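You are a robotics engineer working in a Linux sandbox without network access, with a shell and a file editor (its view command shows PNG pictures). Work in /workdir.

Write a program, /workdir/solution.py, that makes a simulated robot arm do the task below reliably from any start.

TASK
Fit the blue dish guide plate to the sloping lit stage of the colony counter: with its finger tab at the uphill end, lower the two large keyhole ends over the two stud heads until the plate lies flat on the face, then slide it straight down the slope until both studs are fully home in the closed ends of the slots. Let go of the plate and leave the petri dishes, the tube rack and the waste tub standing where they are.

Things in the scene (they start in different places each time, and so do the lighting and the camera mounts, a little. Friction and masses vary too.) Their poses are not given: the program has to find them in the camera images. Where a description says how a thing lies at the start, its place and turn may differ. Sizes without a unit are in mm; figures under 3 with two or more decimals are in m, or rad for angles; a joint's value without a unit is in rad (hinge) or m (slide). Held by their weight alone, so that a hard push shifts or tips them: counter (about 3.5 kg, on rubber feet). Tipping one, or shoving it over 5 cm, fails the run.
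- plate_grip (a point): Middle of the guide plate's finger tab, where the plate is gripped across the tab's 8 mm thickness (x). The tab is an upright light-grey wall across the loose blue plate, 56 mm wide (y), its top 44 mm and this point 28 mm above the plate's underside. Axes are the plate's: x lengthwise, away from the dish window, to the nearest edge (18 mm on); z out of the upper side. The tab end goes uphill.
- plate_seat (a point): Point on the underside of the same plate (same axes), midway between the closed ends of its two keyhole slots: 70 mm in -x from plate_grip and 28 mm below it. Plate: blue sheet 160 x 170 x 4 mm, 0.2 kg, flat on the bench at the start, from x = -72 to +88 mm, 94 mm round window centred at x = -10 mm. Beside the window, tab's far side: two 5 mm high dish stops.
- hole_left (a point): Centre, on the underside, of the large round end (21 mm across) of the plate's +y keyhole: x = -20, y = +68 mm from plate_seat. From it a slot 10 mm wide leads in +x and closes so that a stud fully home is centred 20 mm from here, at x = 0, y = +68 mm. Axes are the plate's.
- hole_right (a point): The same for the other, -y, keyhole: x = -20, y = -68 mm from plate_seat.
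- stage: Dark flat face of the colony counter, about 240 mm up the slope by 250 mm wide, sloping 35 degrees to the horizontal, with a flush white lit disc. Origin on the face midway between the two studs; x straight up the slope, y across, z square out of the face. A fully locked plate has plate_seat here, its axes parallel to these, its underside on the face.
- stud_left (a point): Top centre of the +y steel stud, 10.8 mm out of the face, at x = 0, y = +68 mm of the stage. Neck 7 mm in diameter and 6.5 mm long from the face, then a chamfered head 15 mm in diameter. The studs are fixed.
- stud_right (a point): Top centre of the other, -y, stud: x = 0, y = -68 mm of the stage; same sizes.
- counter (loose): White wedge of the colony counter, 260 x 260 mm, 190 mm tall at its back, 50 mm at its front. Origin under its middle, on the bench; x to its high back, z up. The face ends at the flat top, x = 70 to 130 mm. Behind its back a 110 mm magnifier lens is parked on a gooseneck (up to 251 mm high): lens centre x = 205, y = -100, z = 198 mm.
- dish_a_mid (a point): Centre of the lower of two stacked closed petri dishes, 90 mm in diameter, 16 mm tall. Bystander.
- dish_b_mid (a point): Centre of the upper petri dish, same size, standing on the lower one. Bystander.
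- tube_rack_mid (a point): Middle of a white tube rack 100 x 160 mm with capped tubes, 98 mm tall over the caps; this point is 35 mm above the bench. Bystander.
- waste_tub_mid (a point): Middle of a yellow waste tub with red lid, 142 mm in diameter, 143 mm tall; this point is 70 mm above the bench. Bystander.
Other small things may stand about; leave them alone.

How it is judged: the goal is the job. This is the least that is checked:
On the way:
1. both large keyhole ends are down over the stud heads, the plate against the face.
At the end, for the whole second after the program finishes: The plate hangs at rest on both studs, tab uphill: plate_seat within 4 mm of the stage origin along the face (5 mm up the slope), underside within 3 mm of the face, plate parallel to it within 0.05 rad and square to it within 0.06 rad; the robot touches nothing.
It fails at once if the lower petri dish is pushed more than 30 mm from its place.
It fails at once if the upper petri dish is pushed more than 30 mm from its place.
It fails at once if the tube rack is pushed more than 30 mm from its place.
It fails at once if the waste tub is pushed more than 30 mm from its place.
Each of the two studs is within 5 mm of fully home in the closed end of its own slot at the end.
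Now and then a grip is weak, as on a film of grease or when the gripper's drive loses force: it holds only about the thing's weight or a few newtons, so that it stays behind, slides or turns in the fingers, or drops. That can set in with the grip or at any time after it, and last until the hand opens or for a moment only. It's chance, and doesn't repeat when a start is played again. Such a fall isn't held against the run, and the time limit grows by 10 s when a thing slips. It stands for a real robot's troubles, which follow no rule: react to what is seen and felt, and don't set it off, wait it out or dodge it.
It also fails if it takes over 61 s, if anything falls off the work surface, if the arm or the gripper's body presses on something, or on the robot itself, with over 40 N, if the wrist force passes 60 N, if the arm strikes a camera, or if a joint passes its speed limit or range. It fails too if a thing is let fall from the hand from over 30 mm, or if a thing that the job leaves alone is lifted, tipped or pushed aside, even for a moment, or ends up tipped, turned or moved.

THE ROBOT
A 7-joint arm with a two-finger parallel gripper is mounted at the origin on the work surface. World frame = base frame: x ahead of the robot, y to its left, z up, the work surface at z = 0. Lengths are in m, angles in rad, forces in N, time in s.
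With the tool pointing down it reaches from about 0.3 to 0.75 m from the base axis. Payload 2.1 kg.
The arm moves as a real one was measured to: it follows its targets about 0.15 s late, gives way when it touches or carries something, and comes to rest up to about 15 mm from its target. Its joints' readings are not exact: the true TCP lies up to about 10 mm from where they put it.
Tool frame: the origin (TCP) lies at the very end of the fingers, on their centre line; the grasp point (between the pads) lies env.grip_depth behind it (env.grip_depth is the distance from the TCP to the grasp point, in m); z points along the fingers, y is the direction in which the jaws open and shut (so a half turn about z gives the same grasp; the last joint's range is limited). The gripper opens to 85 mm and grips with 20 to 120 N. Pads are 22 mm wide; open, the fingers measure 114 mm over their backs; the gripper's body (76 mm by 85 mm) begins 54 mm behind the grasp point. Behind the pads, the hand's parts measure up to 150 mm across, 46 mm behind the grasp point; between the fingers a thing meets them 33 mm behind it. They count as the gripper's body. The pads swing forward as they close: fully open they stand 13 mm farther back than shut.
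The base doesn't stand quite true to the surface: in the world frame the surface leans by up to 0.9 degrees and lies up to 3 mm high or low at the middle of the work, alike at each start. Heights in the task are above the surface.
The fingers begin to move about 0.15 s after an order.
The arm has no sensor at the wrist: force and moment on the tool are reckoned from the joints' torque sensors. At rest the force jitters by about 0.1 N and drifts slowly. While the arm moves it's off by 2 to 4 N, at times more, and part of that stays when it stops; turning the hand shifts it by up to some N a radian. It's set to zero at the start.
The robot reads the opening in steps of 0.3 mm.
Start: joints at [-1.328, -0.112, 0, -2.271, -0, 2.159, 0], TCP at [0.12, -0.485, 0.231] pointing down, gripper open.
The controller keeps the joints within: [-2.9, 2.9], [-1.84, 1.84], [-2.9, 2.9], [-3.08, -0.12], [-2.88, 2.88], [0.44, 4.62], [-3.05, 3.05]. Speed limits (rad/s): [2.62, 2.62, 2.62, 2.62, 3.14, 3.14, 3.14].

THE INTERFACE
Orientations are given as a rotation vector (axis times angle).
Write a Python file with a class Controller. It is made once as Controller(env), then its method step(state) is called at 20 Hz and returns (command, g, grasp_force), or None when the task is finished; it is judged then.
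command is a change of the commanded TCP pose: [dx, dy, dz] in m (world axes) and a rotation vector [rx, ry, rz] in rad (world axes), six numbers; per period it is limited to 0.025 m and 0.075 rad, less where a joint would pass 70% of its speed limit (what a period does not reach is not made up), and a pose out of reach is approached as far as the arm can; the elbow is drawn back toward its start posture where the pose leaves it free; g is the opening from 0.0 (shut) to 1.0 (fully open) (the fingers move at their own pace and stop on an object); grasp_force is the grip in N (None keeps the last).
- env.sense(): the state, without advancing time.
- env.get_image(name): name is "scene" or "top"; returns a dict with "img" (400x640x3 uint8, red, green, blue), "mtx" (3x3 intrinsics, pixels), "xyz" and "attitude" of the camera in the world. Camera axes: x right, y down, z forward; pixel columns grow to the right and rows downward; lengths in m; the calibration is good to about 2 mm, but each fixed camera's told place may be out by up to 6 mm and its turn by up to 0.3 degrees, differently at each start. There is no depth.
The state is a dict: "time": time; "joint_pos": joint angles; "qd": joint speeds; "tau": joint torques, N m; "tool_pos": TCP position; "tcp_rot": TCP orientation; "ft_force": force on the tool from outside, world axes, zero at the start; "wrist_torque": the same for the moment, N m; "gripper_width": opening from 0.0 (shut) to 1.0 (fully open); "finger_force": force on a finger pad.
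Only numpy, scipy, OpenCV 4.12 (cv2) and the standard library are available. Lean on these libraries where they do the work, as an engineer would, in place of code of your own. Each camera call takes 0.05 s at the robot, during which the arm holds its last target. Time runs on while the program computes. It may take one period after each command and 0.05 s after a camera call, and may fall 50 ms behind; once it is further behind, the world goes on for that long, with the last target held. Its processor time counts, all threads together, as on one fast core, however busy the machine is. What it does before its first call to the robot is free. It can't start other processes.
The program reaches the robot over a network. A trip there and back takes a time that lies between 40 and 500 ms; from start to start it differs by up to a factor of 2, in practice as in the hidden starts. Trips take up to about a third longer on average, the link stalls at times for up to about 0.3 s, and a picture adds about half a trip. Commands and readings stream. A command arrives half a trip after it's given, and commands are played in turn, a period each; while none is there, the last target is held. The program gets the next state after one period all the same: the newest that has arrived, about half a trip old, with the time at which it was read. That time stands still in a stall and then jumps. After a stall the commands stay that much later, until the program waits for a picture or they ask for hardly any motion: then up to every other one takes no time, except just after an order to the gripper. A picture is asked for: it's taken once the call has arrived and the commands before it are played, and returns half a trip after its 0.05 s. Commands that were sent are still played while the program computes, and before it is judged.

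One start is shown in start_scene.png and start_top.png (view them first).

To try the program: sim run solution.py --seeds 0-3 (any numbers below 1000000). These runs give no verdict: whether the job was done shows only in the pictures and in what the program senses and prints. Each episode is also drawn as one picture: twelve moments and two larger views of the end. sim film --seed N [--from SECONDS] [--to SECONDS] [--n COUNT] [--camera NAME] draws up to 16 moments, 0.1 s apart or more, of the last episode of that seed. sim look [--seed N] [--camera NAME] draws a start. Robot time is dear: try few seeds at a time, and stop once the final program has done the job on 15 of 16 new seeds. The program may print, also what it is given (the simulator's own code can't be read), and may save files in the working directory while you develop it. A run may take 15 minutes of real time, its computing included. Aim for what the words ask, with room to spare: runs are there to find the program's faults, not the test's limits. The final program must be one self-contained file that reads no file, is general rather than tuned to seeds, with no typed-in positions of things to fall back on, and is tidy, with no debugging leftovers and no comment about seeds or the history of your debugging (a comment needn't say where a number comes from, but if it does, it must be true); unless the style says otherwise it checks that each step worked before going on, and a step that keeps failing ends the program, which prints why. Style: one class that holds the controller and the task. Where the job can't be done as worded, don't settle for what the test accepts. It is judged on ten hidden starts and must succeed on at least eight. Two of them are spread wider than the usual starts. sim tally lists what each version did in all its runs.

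View /workdir/start_scene.png

View /workdir/start_top.png

```bash
cd /workdir; ls -la; sim --help; sim run --help; sim look --help; sim film --help; nproc; python3 -V
```

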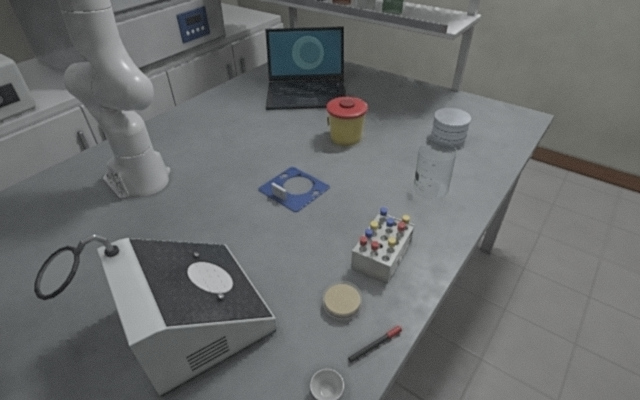

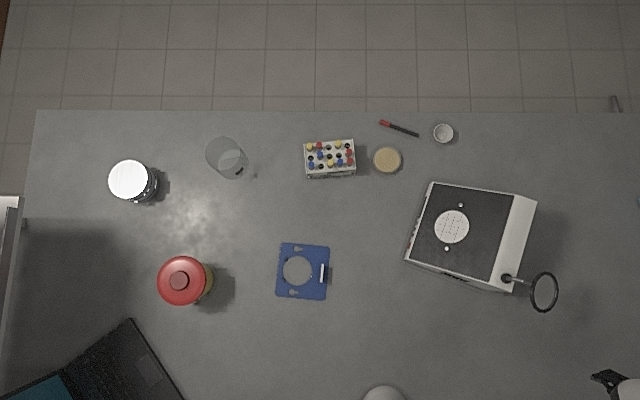

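```text
total 660
drwxr-xr-x  3 agent agent   4096 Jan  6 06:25 .
drwxr-xr-x 23 root  root    4096 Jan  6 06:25 ..
drwxr-xr-x  2 agent agent   4096 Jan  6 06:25 pics
-rw-r--r--  1 agent agent 326892 Jan  1  1970 start_scene.png
-rw-r--r--  1 agent agent 334263 Jan  1  1970 start_top.png
usage: sim [-h] {run,look,film,tally} ...

positional arguments:
  {run,look,film,tally}

options:
  -h, --help            show this help message and exit
usage: sim run [-h] [--seeds SEEDS] [--film] program

positional arguments:
  program

options:
  -h, --help     show this help message and exit
  --seeds SEEDS
  --film
usage: sim look [-h] [--seed SEED] [--camera CAMERA]

options:
  -h, --help       show this help message and exit
  --seed SEED
  --camera CAMERA
usage: sim film [-h] [--seed SEED] [--from START] [--to STOP] [--n N]
                [--camera CAMERA]

options:
  -h, --help       show this help message and exit
  --seed SEED
  --from START
  --to STOP
  --n N
  --camera CAMERA
4
Python 3.13.15
```

```bash
cd /workdir; mkdir -p data; cat > grab.py <<'E'
import numpy as np, pickle, time, os
class Controller:
    def __init__(s, env):
        s.env=env; s.n=0
        st=env.sense(); print(st, env.grip_depth, [a for a in dir(env) if not a.startswith('_')])
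        out=[]
        for i in range(3):
            out.append({n:env.get_image(n) for n in('scene','top')}); print(env.sense()['time'])
        for n in out[0]: print(n,{k:v for k,v in out[0][n].items() if k!='img'})
        k=int(abs(out[0]['top']['xyz'][0])*1e6)
        pickle.dump(out,open(f'/workdir/data/g{k}.pkl','wb')); print(k)
    def step(s,st): return None
E
sim run grab.py --seeds 0-5; ls data pics; python3 -c "import matplotlib, PIL"
```

```text
seed 0: ran (1.99 s)
  peaks (forces smoothed over 0.04 s; joint_speed as a share of its limit): {'wrist_N': 0.06, 'joint_speed': 0.0}
  printed:
    {'time': 0.0, 'joint_pos': array([-1.32800499e+00, -1.07205511e-01,  9.57508763e-06, -2.27026613e+00,
           -4.20293946e-07,  2.15920755e+00,  9.46451358e-06]), 'qd': array([-0.00066572, -0.00022067, -0.00066809, -0.00025968,  0.00035428,
            0.00088817,  0.00017496]), 'tau': array([ -0.078112  , -27.92639752,  -0.109391  ,  23.33053149,
             0.65151164,   2.51266026,  -0.05075461]), 'tool_pos': array([ 0.12015921, -0.48512533,  0.2293603 ]), 'tcp_rot': array([-2.47223274,  1.9346162 ,  0.00476422]), 'ft_force': array([0., 0., 0.]), 'wrist_torque': array([-0.0024041 , -0.00155506, -0.00361615]), 'finger_force': 0.0, 'gripper_width': 0.9983606557377049} 0.0187 ['IKError', 'get_image', 'grip_depth', 'sense']
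    0.2167
    0.45
    0.675
    scene {'mtx': array([[407.72313067,   0.        , 317.55145644],
           [  0.        , 407.72313067, 200.72656468],
           [  0.        ,   0.        ,   1.        ]]), 'xyz': array([ 1.05030705, -0.50091751,  0.80297081]), 'attitude': array([-2.19396324, -0.67632219,  0.3119119 ])}
    top {'mtx': array([[378.55150008,   0.        , 319.33296285],
           [  0.        , 378.55150008, 204.16309728],
           [  0.        ,   0.        ,   1.        ]]), 'xyz': array([0.40091034, 0.1860847 , 1.21987306]), 'attitude': array([-2.13020794,  2.14469905, -0.18639729])}
    400910
seed 1: ran (2.27 s)
  peaks (forces smoothed over 0.04 s; joint_speed as a share of its limit): {'wrist_N': 0.06, 'joint_speed': 0.0}
  printed:
    {'time': 0.0, 'joint_pos': array([-1.32799891e+00, -1.07199937e-01,  1.09166879e-06, -2.27027219e+00,
            1.29810611e-06,  2.15922364e+00, -2.55917126e-06]), 'qd': array([-5.68337785e-04,  2.66353522e-05,  6.02404132e-04,  3.16403135e-04,
            4.37871968e-04,  3.82703982e-04,  3.65746144e-04]), 'tau': array([ -0.07042287, -27.8691831 ,  -0.08188593,  23.39863888,
             0.70247753,   2.53463461,  -0.05165044]), 'tool_pos': array([ 0.12015879, -0.48512683,  0.22935618]), 'tcp_rot': array([-2.47224189,  1.93460598,  0.00475642]), 'ft_force': array([0., 0., 0.]), 'wrist_torque': array([ 0.00356845, -0.00816446,  0.00241554]), 'finger_force': 0.0, 'gripper_width': 0.9983606557377049} 0.0187 ['IKError', 'get_image', 'grip_depth', 'sense']
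    0.2833
    0.6167
    0.9333
    scene {'mtx': array([[407.72313067,   0.        , 317.55145644],
           [  0.        , 407.72313067, 200.72656468],
           [  0.        ,   0.        ,   1.        ]]), 'xyz': array([ 1.05318538, -0.52251022,  0.76470293]), 'attitude': array([-2.15828442, -0.65553402,  0.30909448])}
    top {'mtx': array([[378.55150008,   0.        , 319.33296285],
           [  0.        , 378.55150008, 204.16309728],
           [  0.        ,   0.        ,   1.        ]]), 'xyz': array([0.38335775, 0.19675538, 1.24084402]), 'attitude': array([-2.10929364,  2.15159805, -0.18981062])}
    383357
seed 2: ran (2.2 s)
  peaks (forces smoothed over 0.04 s; joint_speed as a share of its limit): {'wrist_N': 0.06, 'joint_speed': 0.0}
  printed:
    {'time': 0.0, 'joint_pos': array([-1.32799072e+00, -1.07199728e-01,  5.00407044e-06, -2.27026670e+00,
           -5.32015712e-06,  2.15922852e+00,  1.49484865e-06]), 'qd': array([ 4.15317708e-04,  2.92328972e-04,  2.82488822e-04, -7.45158822e-04,
            3.55666417e-04,  4.29213611e-05,  1.59900076e-04]), 'tau': array([ -0.07914417, -27.92169945,  -0.16739743,  23.32990741,
             0.66718614,   2.51654332,  -0.11264107]), 'tool_pos': array([ 0.12016431, -0.48512926,  0.22935897]), 'tcp_rot': array([-2.47226184,  1.93459826,  0.00474963]), 'ft_force': array([0., 0., 0.]), 'wrist_torque': array([ 0.0008987 ,  0.00468859, -0.00255358]), 'finger_force': 0.0, 'gripper_width': 0.9983606557377049} 0.0187 ['IKError', 'get_image', 'grip_depth', 'sense']
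    0.2583
    0.5667
    0.8667
    scene {'mtx': array([[407.72313067,   0.        , 317.55145644],
           [  0.        , 407.72313067, 200.72656468],
           [  0.        ,   0.        ,   1.        ]]), 'xyz': array([ 1.06964688, -0.49482701,  0.78875428]), 'attitude': array([-2.19982906, -0.66951725,  0.33530247])}
    top {'mtx': array([[378.55150008,   0.        , 319.33296285],
           [  0.        , 378.55150008, 204.16309728],
           [  0.        ,   0.        ,   1.        ]]), 'xyz': array([0.39477544, 0.21373535, 1.2460995 ]), 'attitude': array([-2.16434239,  2.12762861, -0.21680097])}
    394775
seed 3: ran (2.15 s)
  peaks (forces smoothed over 0.04 s; joint_speed as a share of its limit): {'wrist_N': 0.06, 'joint_speed': 0.0}
  printed:
    {'time': 0.0, 'joint_pos': array([-1.32799662e+00, -1.07200823e-01, -1.07169030e-06, -2.27026739e+00,
            9.48530882e-06,  2.15922043e+00,  3.41302211e-06]), 'qd': array([ 6.77171895e-05,  4.23756007e-04, -2.47999115e-04, -5.90111919e-04,
            3.30418293e-05, -5.27947241e-04,  7.30591197e-05]), 'tau': array([-2.10566038e-02, -2.78972669e+01, -1.37526406e-01,  2.32776562e+01,
            6.65698672e-01,  2.54975202e+00, -3.97095373e-02]), 'tool_pos': array([ 0.12016065, -0.48512764,  0.22935851]), 'tcp_rot': array([-2.47222869,  1.93461637,  0.00474656]), 'ft_force': array([0., 0., 0.]), 'wrist_torque': array([-0.00237496, -0.00330163, -0.00504876]), 'finger_force': 0.0, 'gripper_width': 0.9983606557377049} 0.0187 ['IKError', 'get_image', 'grip_depth', 'sense']
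    0.2583
    0.5417
    0.825
    scene {'mtx': array([[407.72313067,   0.        , 317.55145644],
           [  0.        , 407.72313067, 200.72656468],
           [  0.        ,   0.        ,   1.        ]]), 'xyz': array([ 1.06886781, -0.51026163,  0.79009953]), 'attitude': array([-2.19156122, -0.68007636,  0.32184222])}
    top {'mtx': array([[378.55150008,   0.        , 319.33296285],
           [  0.        , 378.55150008, 204.16309728],
           [  0.        ,   0.        ,   1.        ]]), 'xyz': array([0.40780303, 0.1969416 , 1.24711714]), 'attitude': array([-2.17131067,  2.12179771, -0.14695631])}
    407803
seed 4: ran (2.0 s)
  peaks (forces smoothed over 0.04 s; joint_speed as a share of its limit): {'wrist_N': 0.06, 'joint_speed': 0.0}
  printed:
    {'time': 0.0, 'joint_pos': array([-1.32799748e+00, -1.07199680e-01,  3.28630770e-06, -2.27026251e+00,
            2.56703740e-06,  2.15922002e+00, -9.78764171e-06]), 'qd': array([-1.92332953e-04, -2.40595151e-04, -4.22301278e-04, -1.02630626e-04,
            2.88442055e-04, -2.56160885e-04,  7.13325347e-05]), 'tau': array([ -0.05861178, -27.96800337,  -0.15843442,  23.34039987,
             0.63967111,   2.59186497,  -0.12650126]), 'tool_pos': array([ 0.12016149, -0.48512933,  0.2293601 ]), 'tcp_rot': array([-2.472254  ,  1.93459526,  0.00474846]), 'ft_force': array([0., 0., 0.]), 'wrist_torque': array([ 0.00937765, -0.00673542,  0.01007053]), 'finger_force': 0.0, 'gripper_width': 0.9983606557377049} 0.0187 ['IKError', 'get_image', 'grip_depth', 'sense']
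    0.2167
    0.45
    0.6833
    scene {'mtx': array([[407.72313067,   0.        , 317.55145644],
           [  0.        , 407.72313067, 200.72656468],
           [  0.        ,   0.        ,   1.        ]]), 'xyz': array([ 1.06644008, -0.48518071,  0.78961738]), 'attitude': array([-2.16899812, -0.6848441 ,  0.34088199])}
    top {'mtx': array([[378.55150008,   0.        , 319.33296285],
           [  0.        , 378.55150008, 204.16309728],
           [  0.        ,   0.        ,   1.        ]]), 'xyz': array([0.38440624, 0.18366845, 1.24429637]), 'attitude': array([-2.13586465,  2.11234218, -0.17812448])}
    384406
seed 5: ran (2.13 s)
  peaks (forces smoothed over 0.04 s; joint_speed as a share of its limit): {'wrist_N': 0.06, 'joint_speed': 0.0}
  printed:
    {'time': 0.0, 'joint_pos': array([-1.32799616e+00, -1.07206131e-01,  1.70457114e-06, -2.27027667e+00,
            3.72261843e-06,  2.15921238e+00, -1.16300760e-05]), 'qd': array([-3.26420988e-04, -5.35170768e-04,  8.59162993e-05, -2.70063845e-04,
            3.26570478e-04, -9.62644748e-04, -3.14758537e-04]), 'tau': array([-3.47477784e-02, -2.79818998e+01, -1.05996479e-01,  2.32513207e+01,
            6.29346634e-01,  2.50233421e+00, -2.74062638e-02]), 'tool_pos': array([ 0.12015978, -0.48512201,  0.22935627]), 'tcp_rot': array([-2.47224674,  1.9345877 ,  0.00476632]), 'ft_force': array([0., 0., 0.]), 'wrist_torque': array([-0.00079252,  0.00212132,  0.0034005 ]), 'finger_force': 0.0, 'gripper_width': 0.9983606557377049} 0.0187 ['IKError', 'get_image', 'grip_depth', 'sense']
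    0.25
    0.525
    0.8
    scene {'mtx': array([[407.72313067,   0.        , 317.55145644],
           [  0.        , 407.72313067, 200.72656468],
           [  0.        ,   0.        ,   1.        ]]), 'xyz': array([ 1.05666993, -0.51318816,  0.7889157 ]), 'attitude': array([-2.17616309, -0.67436198,  0.29840738])}
    top {'mtx': array([[378.55150008,   0.        , 319.33296285],
           [  0.        , 378.55150008, 204.16309728],
           [  0.        ,   0.        ,   1.        ]]), 'xyz': array([0.39333088, 0.20855666, 1.23187262]), 'attitude': array([-2.13124377,  2.16212242, -0.19942894])}
    393330
6 run
data:
g383357.pkl
g384406.pkl
g393330.pkl
g394775.pkl
g400910.pkl
g407803.pkl

pics:
Traceback (most recent call last):
  File "<string>", line 1, in <module>
    import matplotlib, PIL
ModuleNotFoundError: No module named 'matplotlib'
```

```bash
cd /workdir; cat > v.py <<'E'
import pickle,glob,cv2,numpy as np,os
fs=sorted(glob.glob('data/g*.pkl'),key=os.path.getmtime)
rows=[]
for f in fs:
    o=pickle.load(open(f,'rb'))
    rows.append(np.hstack([o[0]['scene']['img'],o[0]['top']['img']])[...,::-1])
cv2.imwrite('a.png',np.vstack(rows[:3]));cv2.imwrite('b.png',np.vstack(rows[3:]))
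o=pickle.load(open(fs[0],'rb'))
def c(n,x,y,w,h,k):
    return cv2.resize(o[0][n]['img'][y:y+h,x:x+w,::-1],None,fx=k,fy=k,interpolation=cv2.INTER_CUBIC)
cv2.imwrite('c.png',np.vstack([np.hstack([c('scene',245,150,100,80,7),c('top',255,230,100,80,7)]),np.hstack([c('scene',110,220,175,140,4),c('top',385,165,175,140,4)])]))
E
python3 v.py
```

View /workdir/a.png

View /workdir/b.png

View /workdir/c.png

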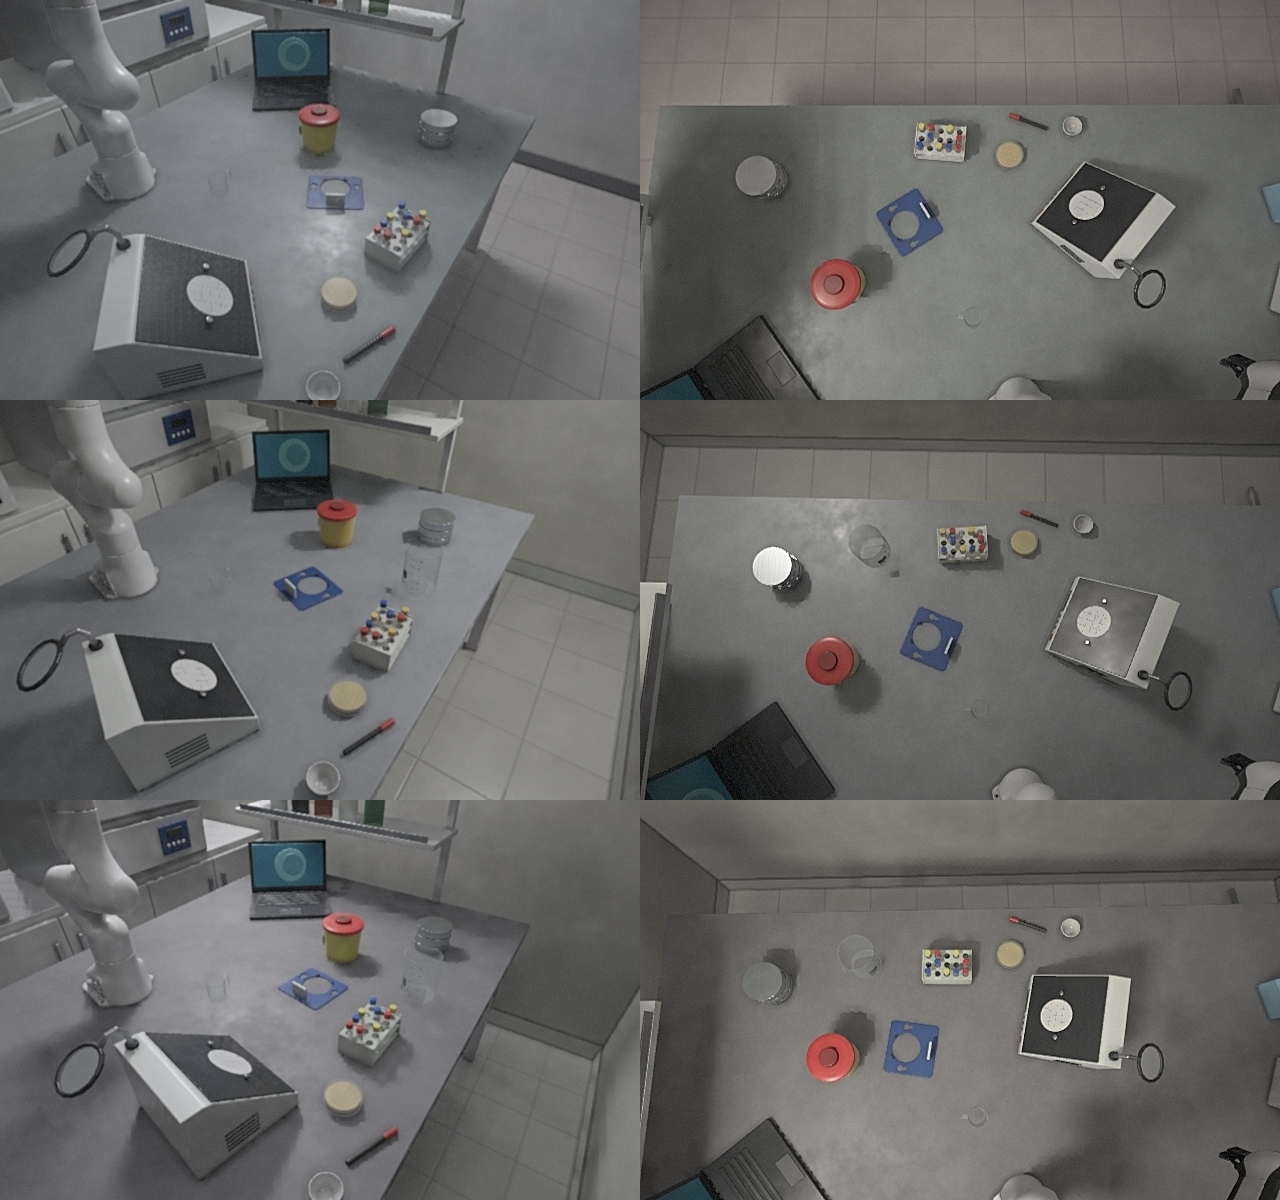

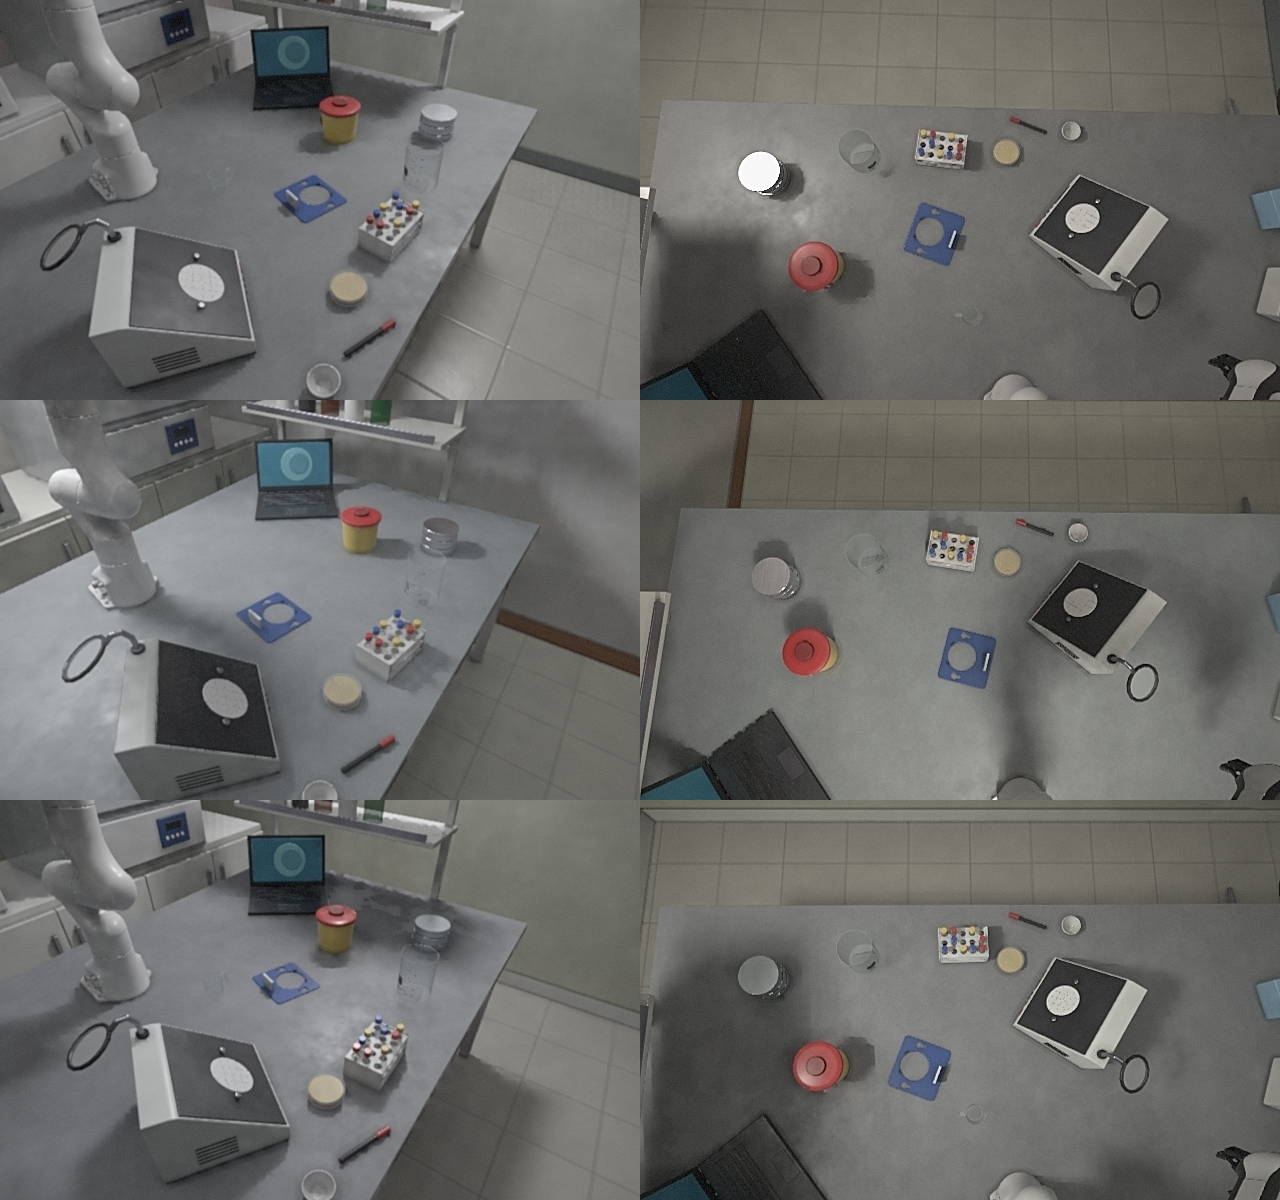

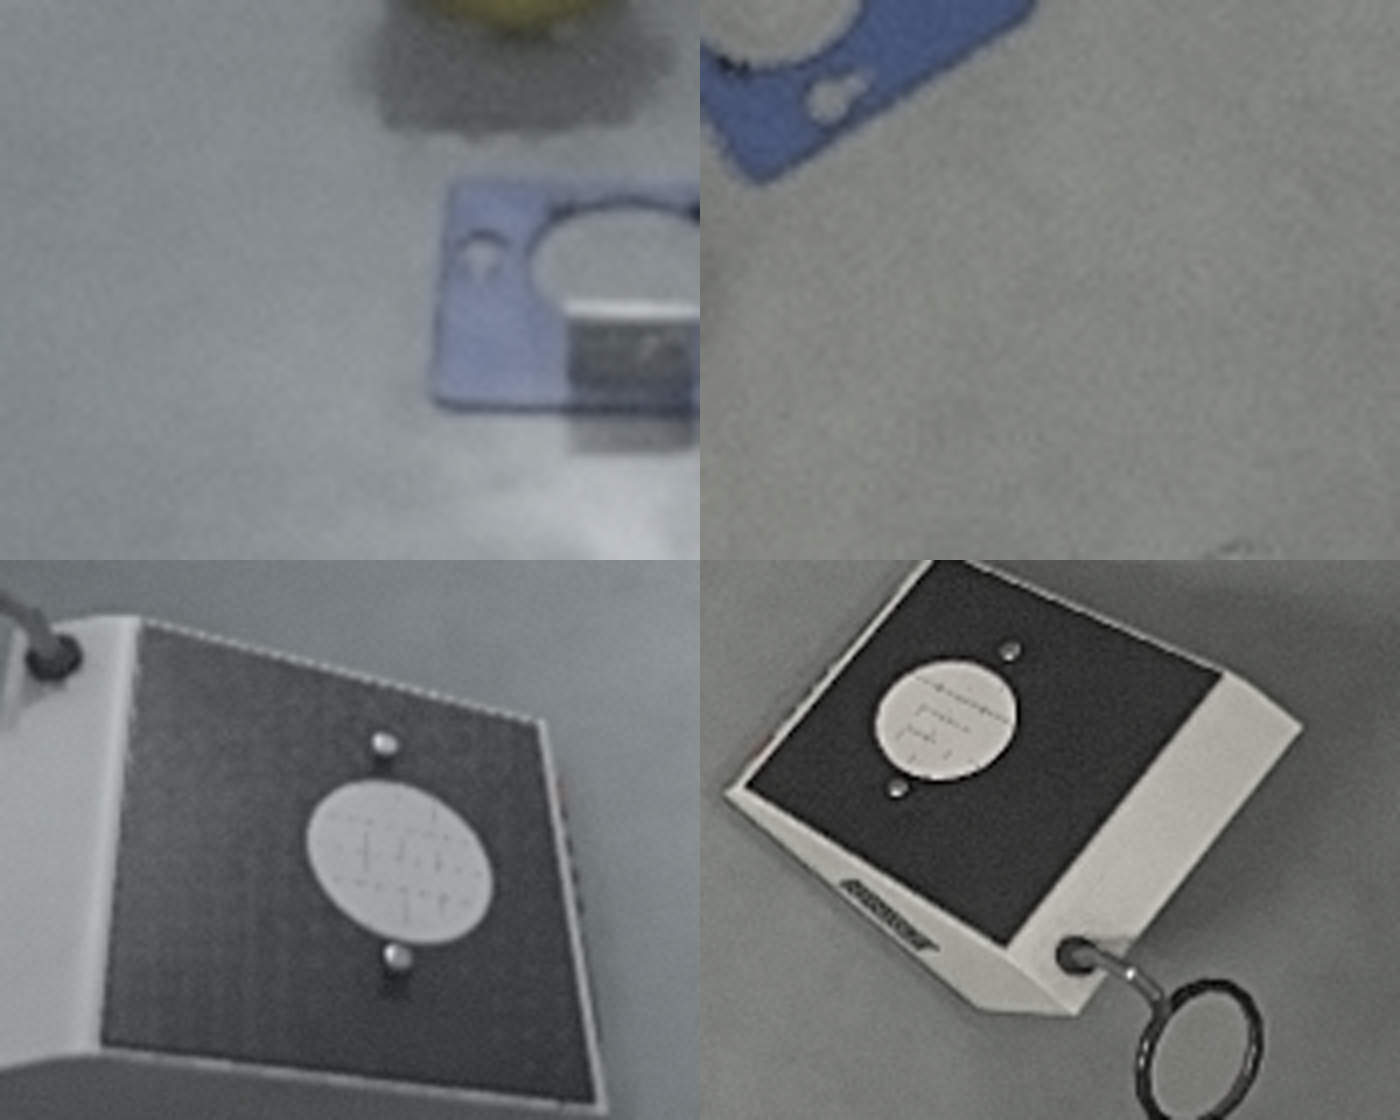

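```bash
cd /workdir; cat > geo.py <<'E'
import pickle,glob,cv2,numpy as np,os
from scipy.spatial.transform import Rotation as R
from scipy.optimize import least_squares
from scipy.ndimage import map_coordinates
fs=sorted(glob.glob('data/g*.pkl'),key=os.path.getmtime)
def proj(c,P,d=np.zeros(6)):
    Q=(P-c['xyz']-d[:3])@(R.from_rotvec(d[3:])*R.from_rotvec(c['attitude'])).as_matrix()
    return Q[...,:2]/Q[...,2:]*c['mtx'][0,0]+c['mtx'][:2,2]
def back(c,uv,z):
    r=R.from_rotvec(c['attitude']).apply(np.linalg.solve(c['mtx'],[*uv,1])); return c['xyz']+r*(z-c['xyz'][2])/r[2]
disc=[(446,205),(453,221),(416,215),(442,218),(440,202),(423,200)]
yaw=[-125,-107,-94,-125,-125,-115]
def model(g):
    x0,x1,w,dx,r=g; t=np.linspace(.08,.92,25); P=[];N=[]
    for a,b,n in(((x0,-w),(x0,w),(-1,0)),((x1,-w),(x1,w),(1,0)),((x0,w),(x1,w),(0,1)),((x0,-w),(x1,-w),(0,-1))):
        P.append(np.outer(1-t,a)+np.outer(t,b));N.append(np.tile(n,(25,1)))
    a=np.linspace(0,2*np.pi,48,endpoint=False);u=np.c_[np.cos(a),np.sin(a)]
    P.append(u*r+[dx,0]);N.append(-u)
    P=np.vstack(P);N=np.vstack(N);z=np.zeros((len(P),1))
    return np.hstack([P,z]),np.hstack([N,z])
def pose(p): return (R.from_rotvec([p[4],p[5],0])*R.from_euler('ZY',[p[3],-np.radians(35)])).as_matrix(),p[:3]
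tiles=[]
for f,d,y in zip(fs,disc,yaw):
    o=pickle.load(open(f,'rb')); cams=[o[0]['scene'],o[0]['top']]
    G=[np.mean([k[n]['img'].mean(2) for k in o],0) for n in('scene','top')]
    p=np.r_[back(cams[1],d,.105),np.radians(y),0,0,np.zeros(12),-.09,.15,.125,0,.05]
    for rng in(10,8,6,4,3,2,2):
        P,N=model(p[18:]);Rm,t=pose(p);obs=[]
        for i,c in enumerate(cams):
            dd=p[6+6*i:12+6*i];u=proj(c,P@Rm.T+t,dd);T=np.cross([0,0,1],N);tt=proj(c,(P+1e-3*T)@Rm.T+t,dd)-u
            n=np.c_[-tt[:,1],tt[:,0]];n/=np.linalg.norm(n,axis=1)[:,None];n*=np.sign((n*(proj(c,(P+1e-3*N)@Rm.T+t,dd)-u)).sum(1))[:,None]
            s=np.arange(-rng,rng+.01,.1);S=u[:,None]+s[None,:,None]*n[:,None]
            sm=lambda S:map_coordinates(G[i],[S[...,1],S[...,0]],order=3,mode='nearest')
            g=sm(S+.5*n[:,None])-sm(S-.5*n[:,None]);obs.append((u+s[g.argmax(1)][:,None]*n,n))
        def res(p):
            P,N=model(p[18:]);Rm,t=pose(p)
            r=[((proj(c,P@Rm.T+t,p[6+6*i:12+6*i])-obs[i][0])*obs[i][1]).sum(1)/.3 for i,c in enumerate(cams)]
            return np.r_[r[0],r[1],p[4:6]/.01,p[6:18]/np.tile([.003]*3+[.003]*3,2),p[21]*1e4,(p[20]-.125)/.002]
        S=least_squares(res,p,loss='soft_l1',x_scale=.01);p=S.x
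    print(np.round(p[:3]*1e3,1),np.round(np.degrees(p[3:6]),2),np.round(p[6:18]*1e3,1),np.round(p[18:]*1e3,1),np.median(abs(S.fun[:148]))*.3,np.median(abs(S.fun[148:296]))*.3)
    Rm,t=pose(p);col=[]
    for i,c in enumerate(cams):
        X,Y=np.meshgrid(np.arange(-.04,.06,.0004),np.arange(-.1,.1,.0004));u=proj(c,np.stack([X,Y,0*X+.0100],-1)@Rm.T+t,p[6+6*i:12+6*i]).astype('f4')
        im=cv2.remap(G[i].astype('f4'),u[...,0],u[...,1],cv2.INTER_CUBIC).clip(0,255).astype('u1');im=cv2.cvtColor(im,8)
        for yy in(80,420):cv2.circle(im,(125,yy),19,(0,0,255),1)
        col.append(im)
    tiles.append(np.vstack(col))
cv2.imwrite('a.png',np.hstack(tiles))
E
python3 geo.py
```

View /workdir/a.png

```text
[ 585.8 -204.1  120.9] [-131.42    0.31   -0.34] [-0.7 -0.1 -1.2  1.9 -0.  -1.4  0.7  0.1  1.2 -7.5 -0.5  2.3] [-92.9 138.8 124.6   0.   50. ] 0.20014988184357363 0.09509683078536317
[ 527.1 -196.1  111.5] [-1.1339e+02  6.0000e-02  1.0000e-01] [-0.1 -1.8  3.9  4.4  1.4 -1.4  0.1  1.8 -3.9 -0.2  0.1  3.9] [-93.6 140.6 125.2  -0.   49.9] 0.1853100402156665 0.19358456723947048
[ 550.5 -106.    96.5] [-1.0187e+02  3.0000e-02 -2.0000e-02] [-1.2  1.  -3.4  0.  -1.2 -1.   1.2 -1.   3.4 -3.  -1.   1.2] [-94.8 142.5 126.3  -0.   51. ] 0.19992104779543773 0.09926369899657142
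[ 554.3 -193.4  113.5] [-128.95    0.56   -0.39] [ 0.3 -1.   2.4  3.9  0.5 -0.8 -0.3  1.  -2.4 -1.4  1.5  1.3] [-93.4 139.5 125.   -0.   50.2] 0.20219828939310777 0.094860933357948
[ 603.9 -171.6  112.3] [-129.17    0.21   -0.17] [-1.8 -0.5 -1.7  1.4 -0.4 -1.6  1.8  0.5  1.7 -3.9 -1.2  7.7] [-93.5 139.  125.    0.   50.2] 0.2525964717721801 0.09992581393412268
[ 591.4 -133.8  107.7] [-1.2271e+02  1.5000e-01 -9.0000e-02] [-1.4 -0.6 -0.8  2.4 -0.7 -1.7  1.4  0.6  0.8 -4.3 -0.3  7. ] [-93.5 140.5 125.2   0.   50.5] 0.19865570760036563 0.1016603525416539
```

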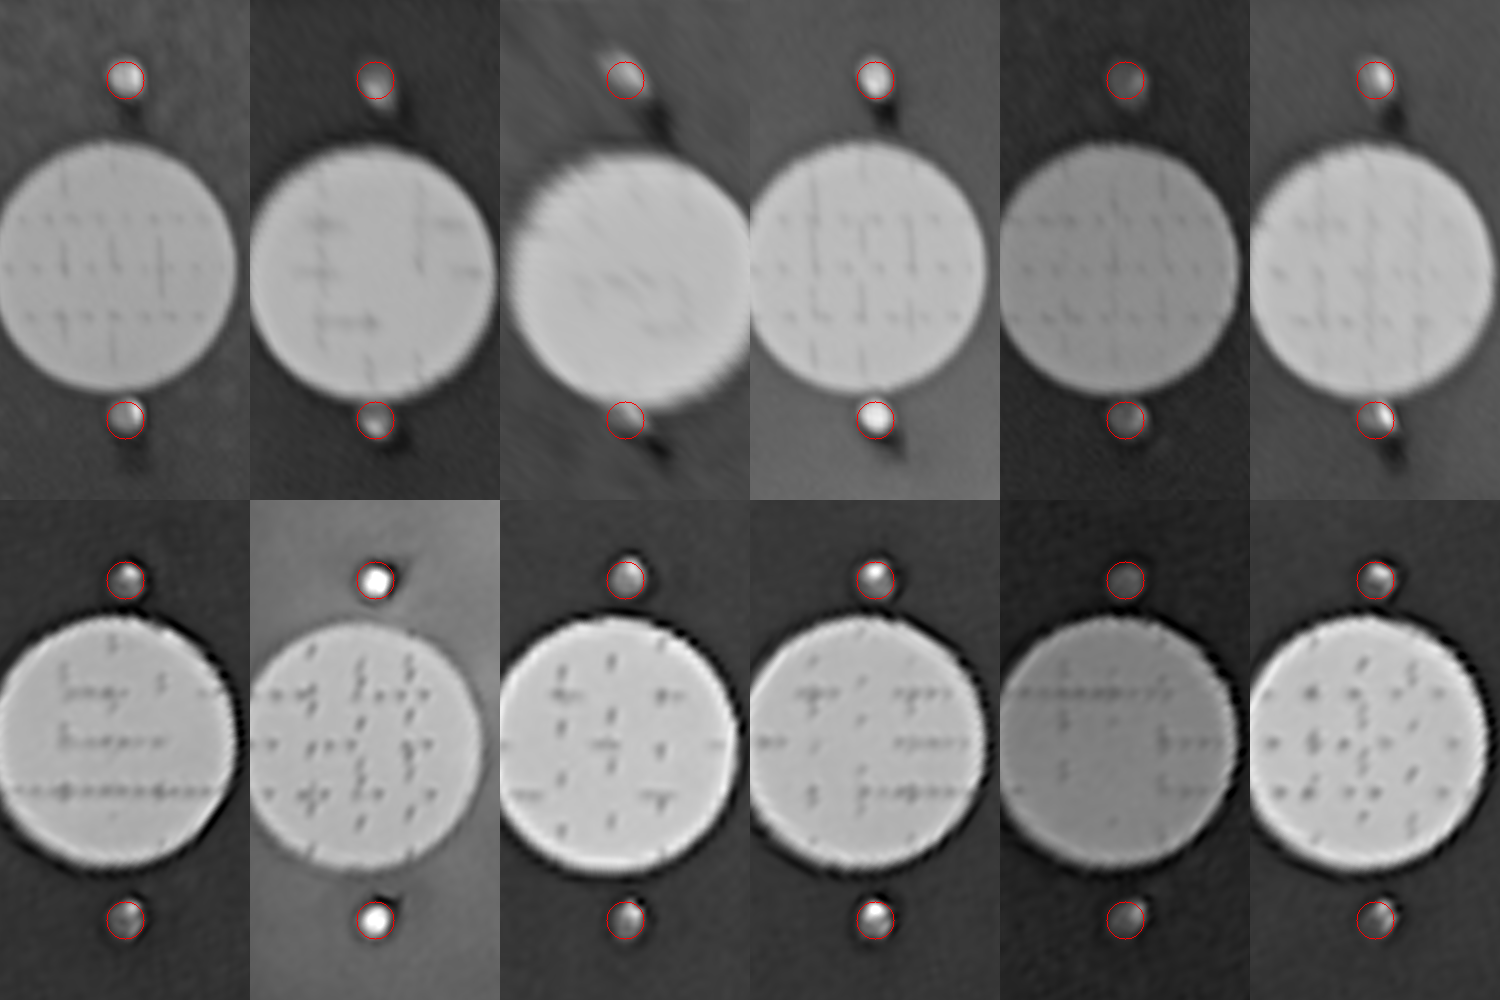

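```bash
cd /workdir; cat > g2.py <<'E'
exec(open('geo.py').read().split('tiles=[]')[0])
# straightness of long table edges
for f in fs:
    o=pickle.load(open(f,'rb'));G=np.mean([k['top']['img'].mean(2) for k in o],0)
    G=cv2.GaussianBlur(G,(0,0),.8);g=np.abs(np.gradient(G,axis=0))
    xs=np.arange(50,630);best=max(((g[np.round(a+b*(xs-320)).astype(int),xs].sum(),a,b) for a in np.arange(90,120,.5) for b in np.arange(-.04,.04,.002)))
    ys=[]
    for x in xs:
        y=int(round(best[1]+best[2]*(x-320)));w=g[y-3:y+4,x]**2;ys.append(y+(w*np.arange(-3,4)).sum()/w.sum())
    print(np.polyfit((xs-320)/300,ys,2))
pl=[(270,222),(292,238),(272,248),(295,234),(328,258),(280,267)]
tiles=[]
for f,d in zip(fs,pl):
    o=pickle.load(open(f,'rb'));P=back(o[0]['top'],d,0);col=[]
    for n in('scene','top'):
        u=proj(o[0][n],P).astype(int);im=o[0][n]['img'][u[1]-40:u[1]+40,u[0]-45:u[0]+45].astype('f4')
        col.append(cv2.resize(im[...,::-1],None,fx=3.5,fy=3.5,interpolation=cv2.INTER_CUBIC))
        b=(im[...,2]-im[...,0])/(im[...,2]+im[...,0]+20)
        col.append(cv2.resize(np.dstack([b*500+40]*3),None,fx=3.5,fy=3.5,interpolation=cv2.INTER_NEAREST))
    tiles.append(np.vstack(col))
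cv2.imwrite('a.png',np.hstack(tiles).clip(0,255).astype('u1'))
E
python3 g2.py
```

View /workdir/a.png

```text
[ -0.25420341  -0.4656682  104.89004781]
[ -0.25515546   5.30785232 100.13627472]
[ -0.49758872  -5.43705179 109.41135429]
[  0.5888766    7.10556638 106.53602072]
[ -0.27603384   3.12408128 110.67854518]
[ -0.40421827  -0.83825319 104.50402238]
```

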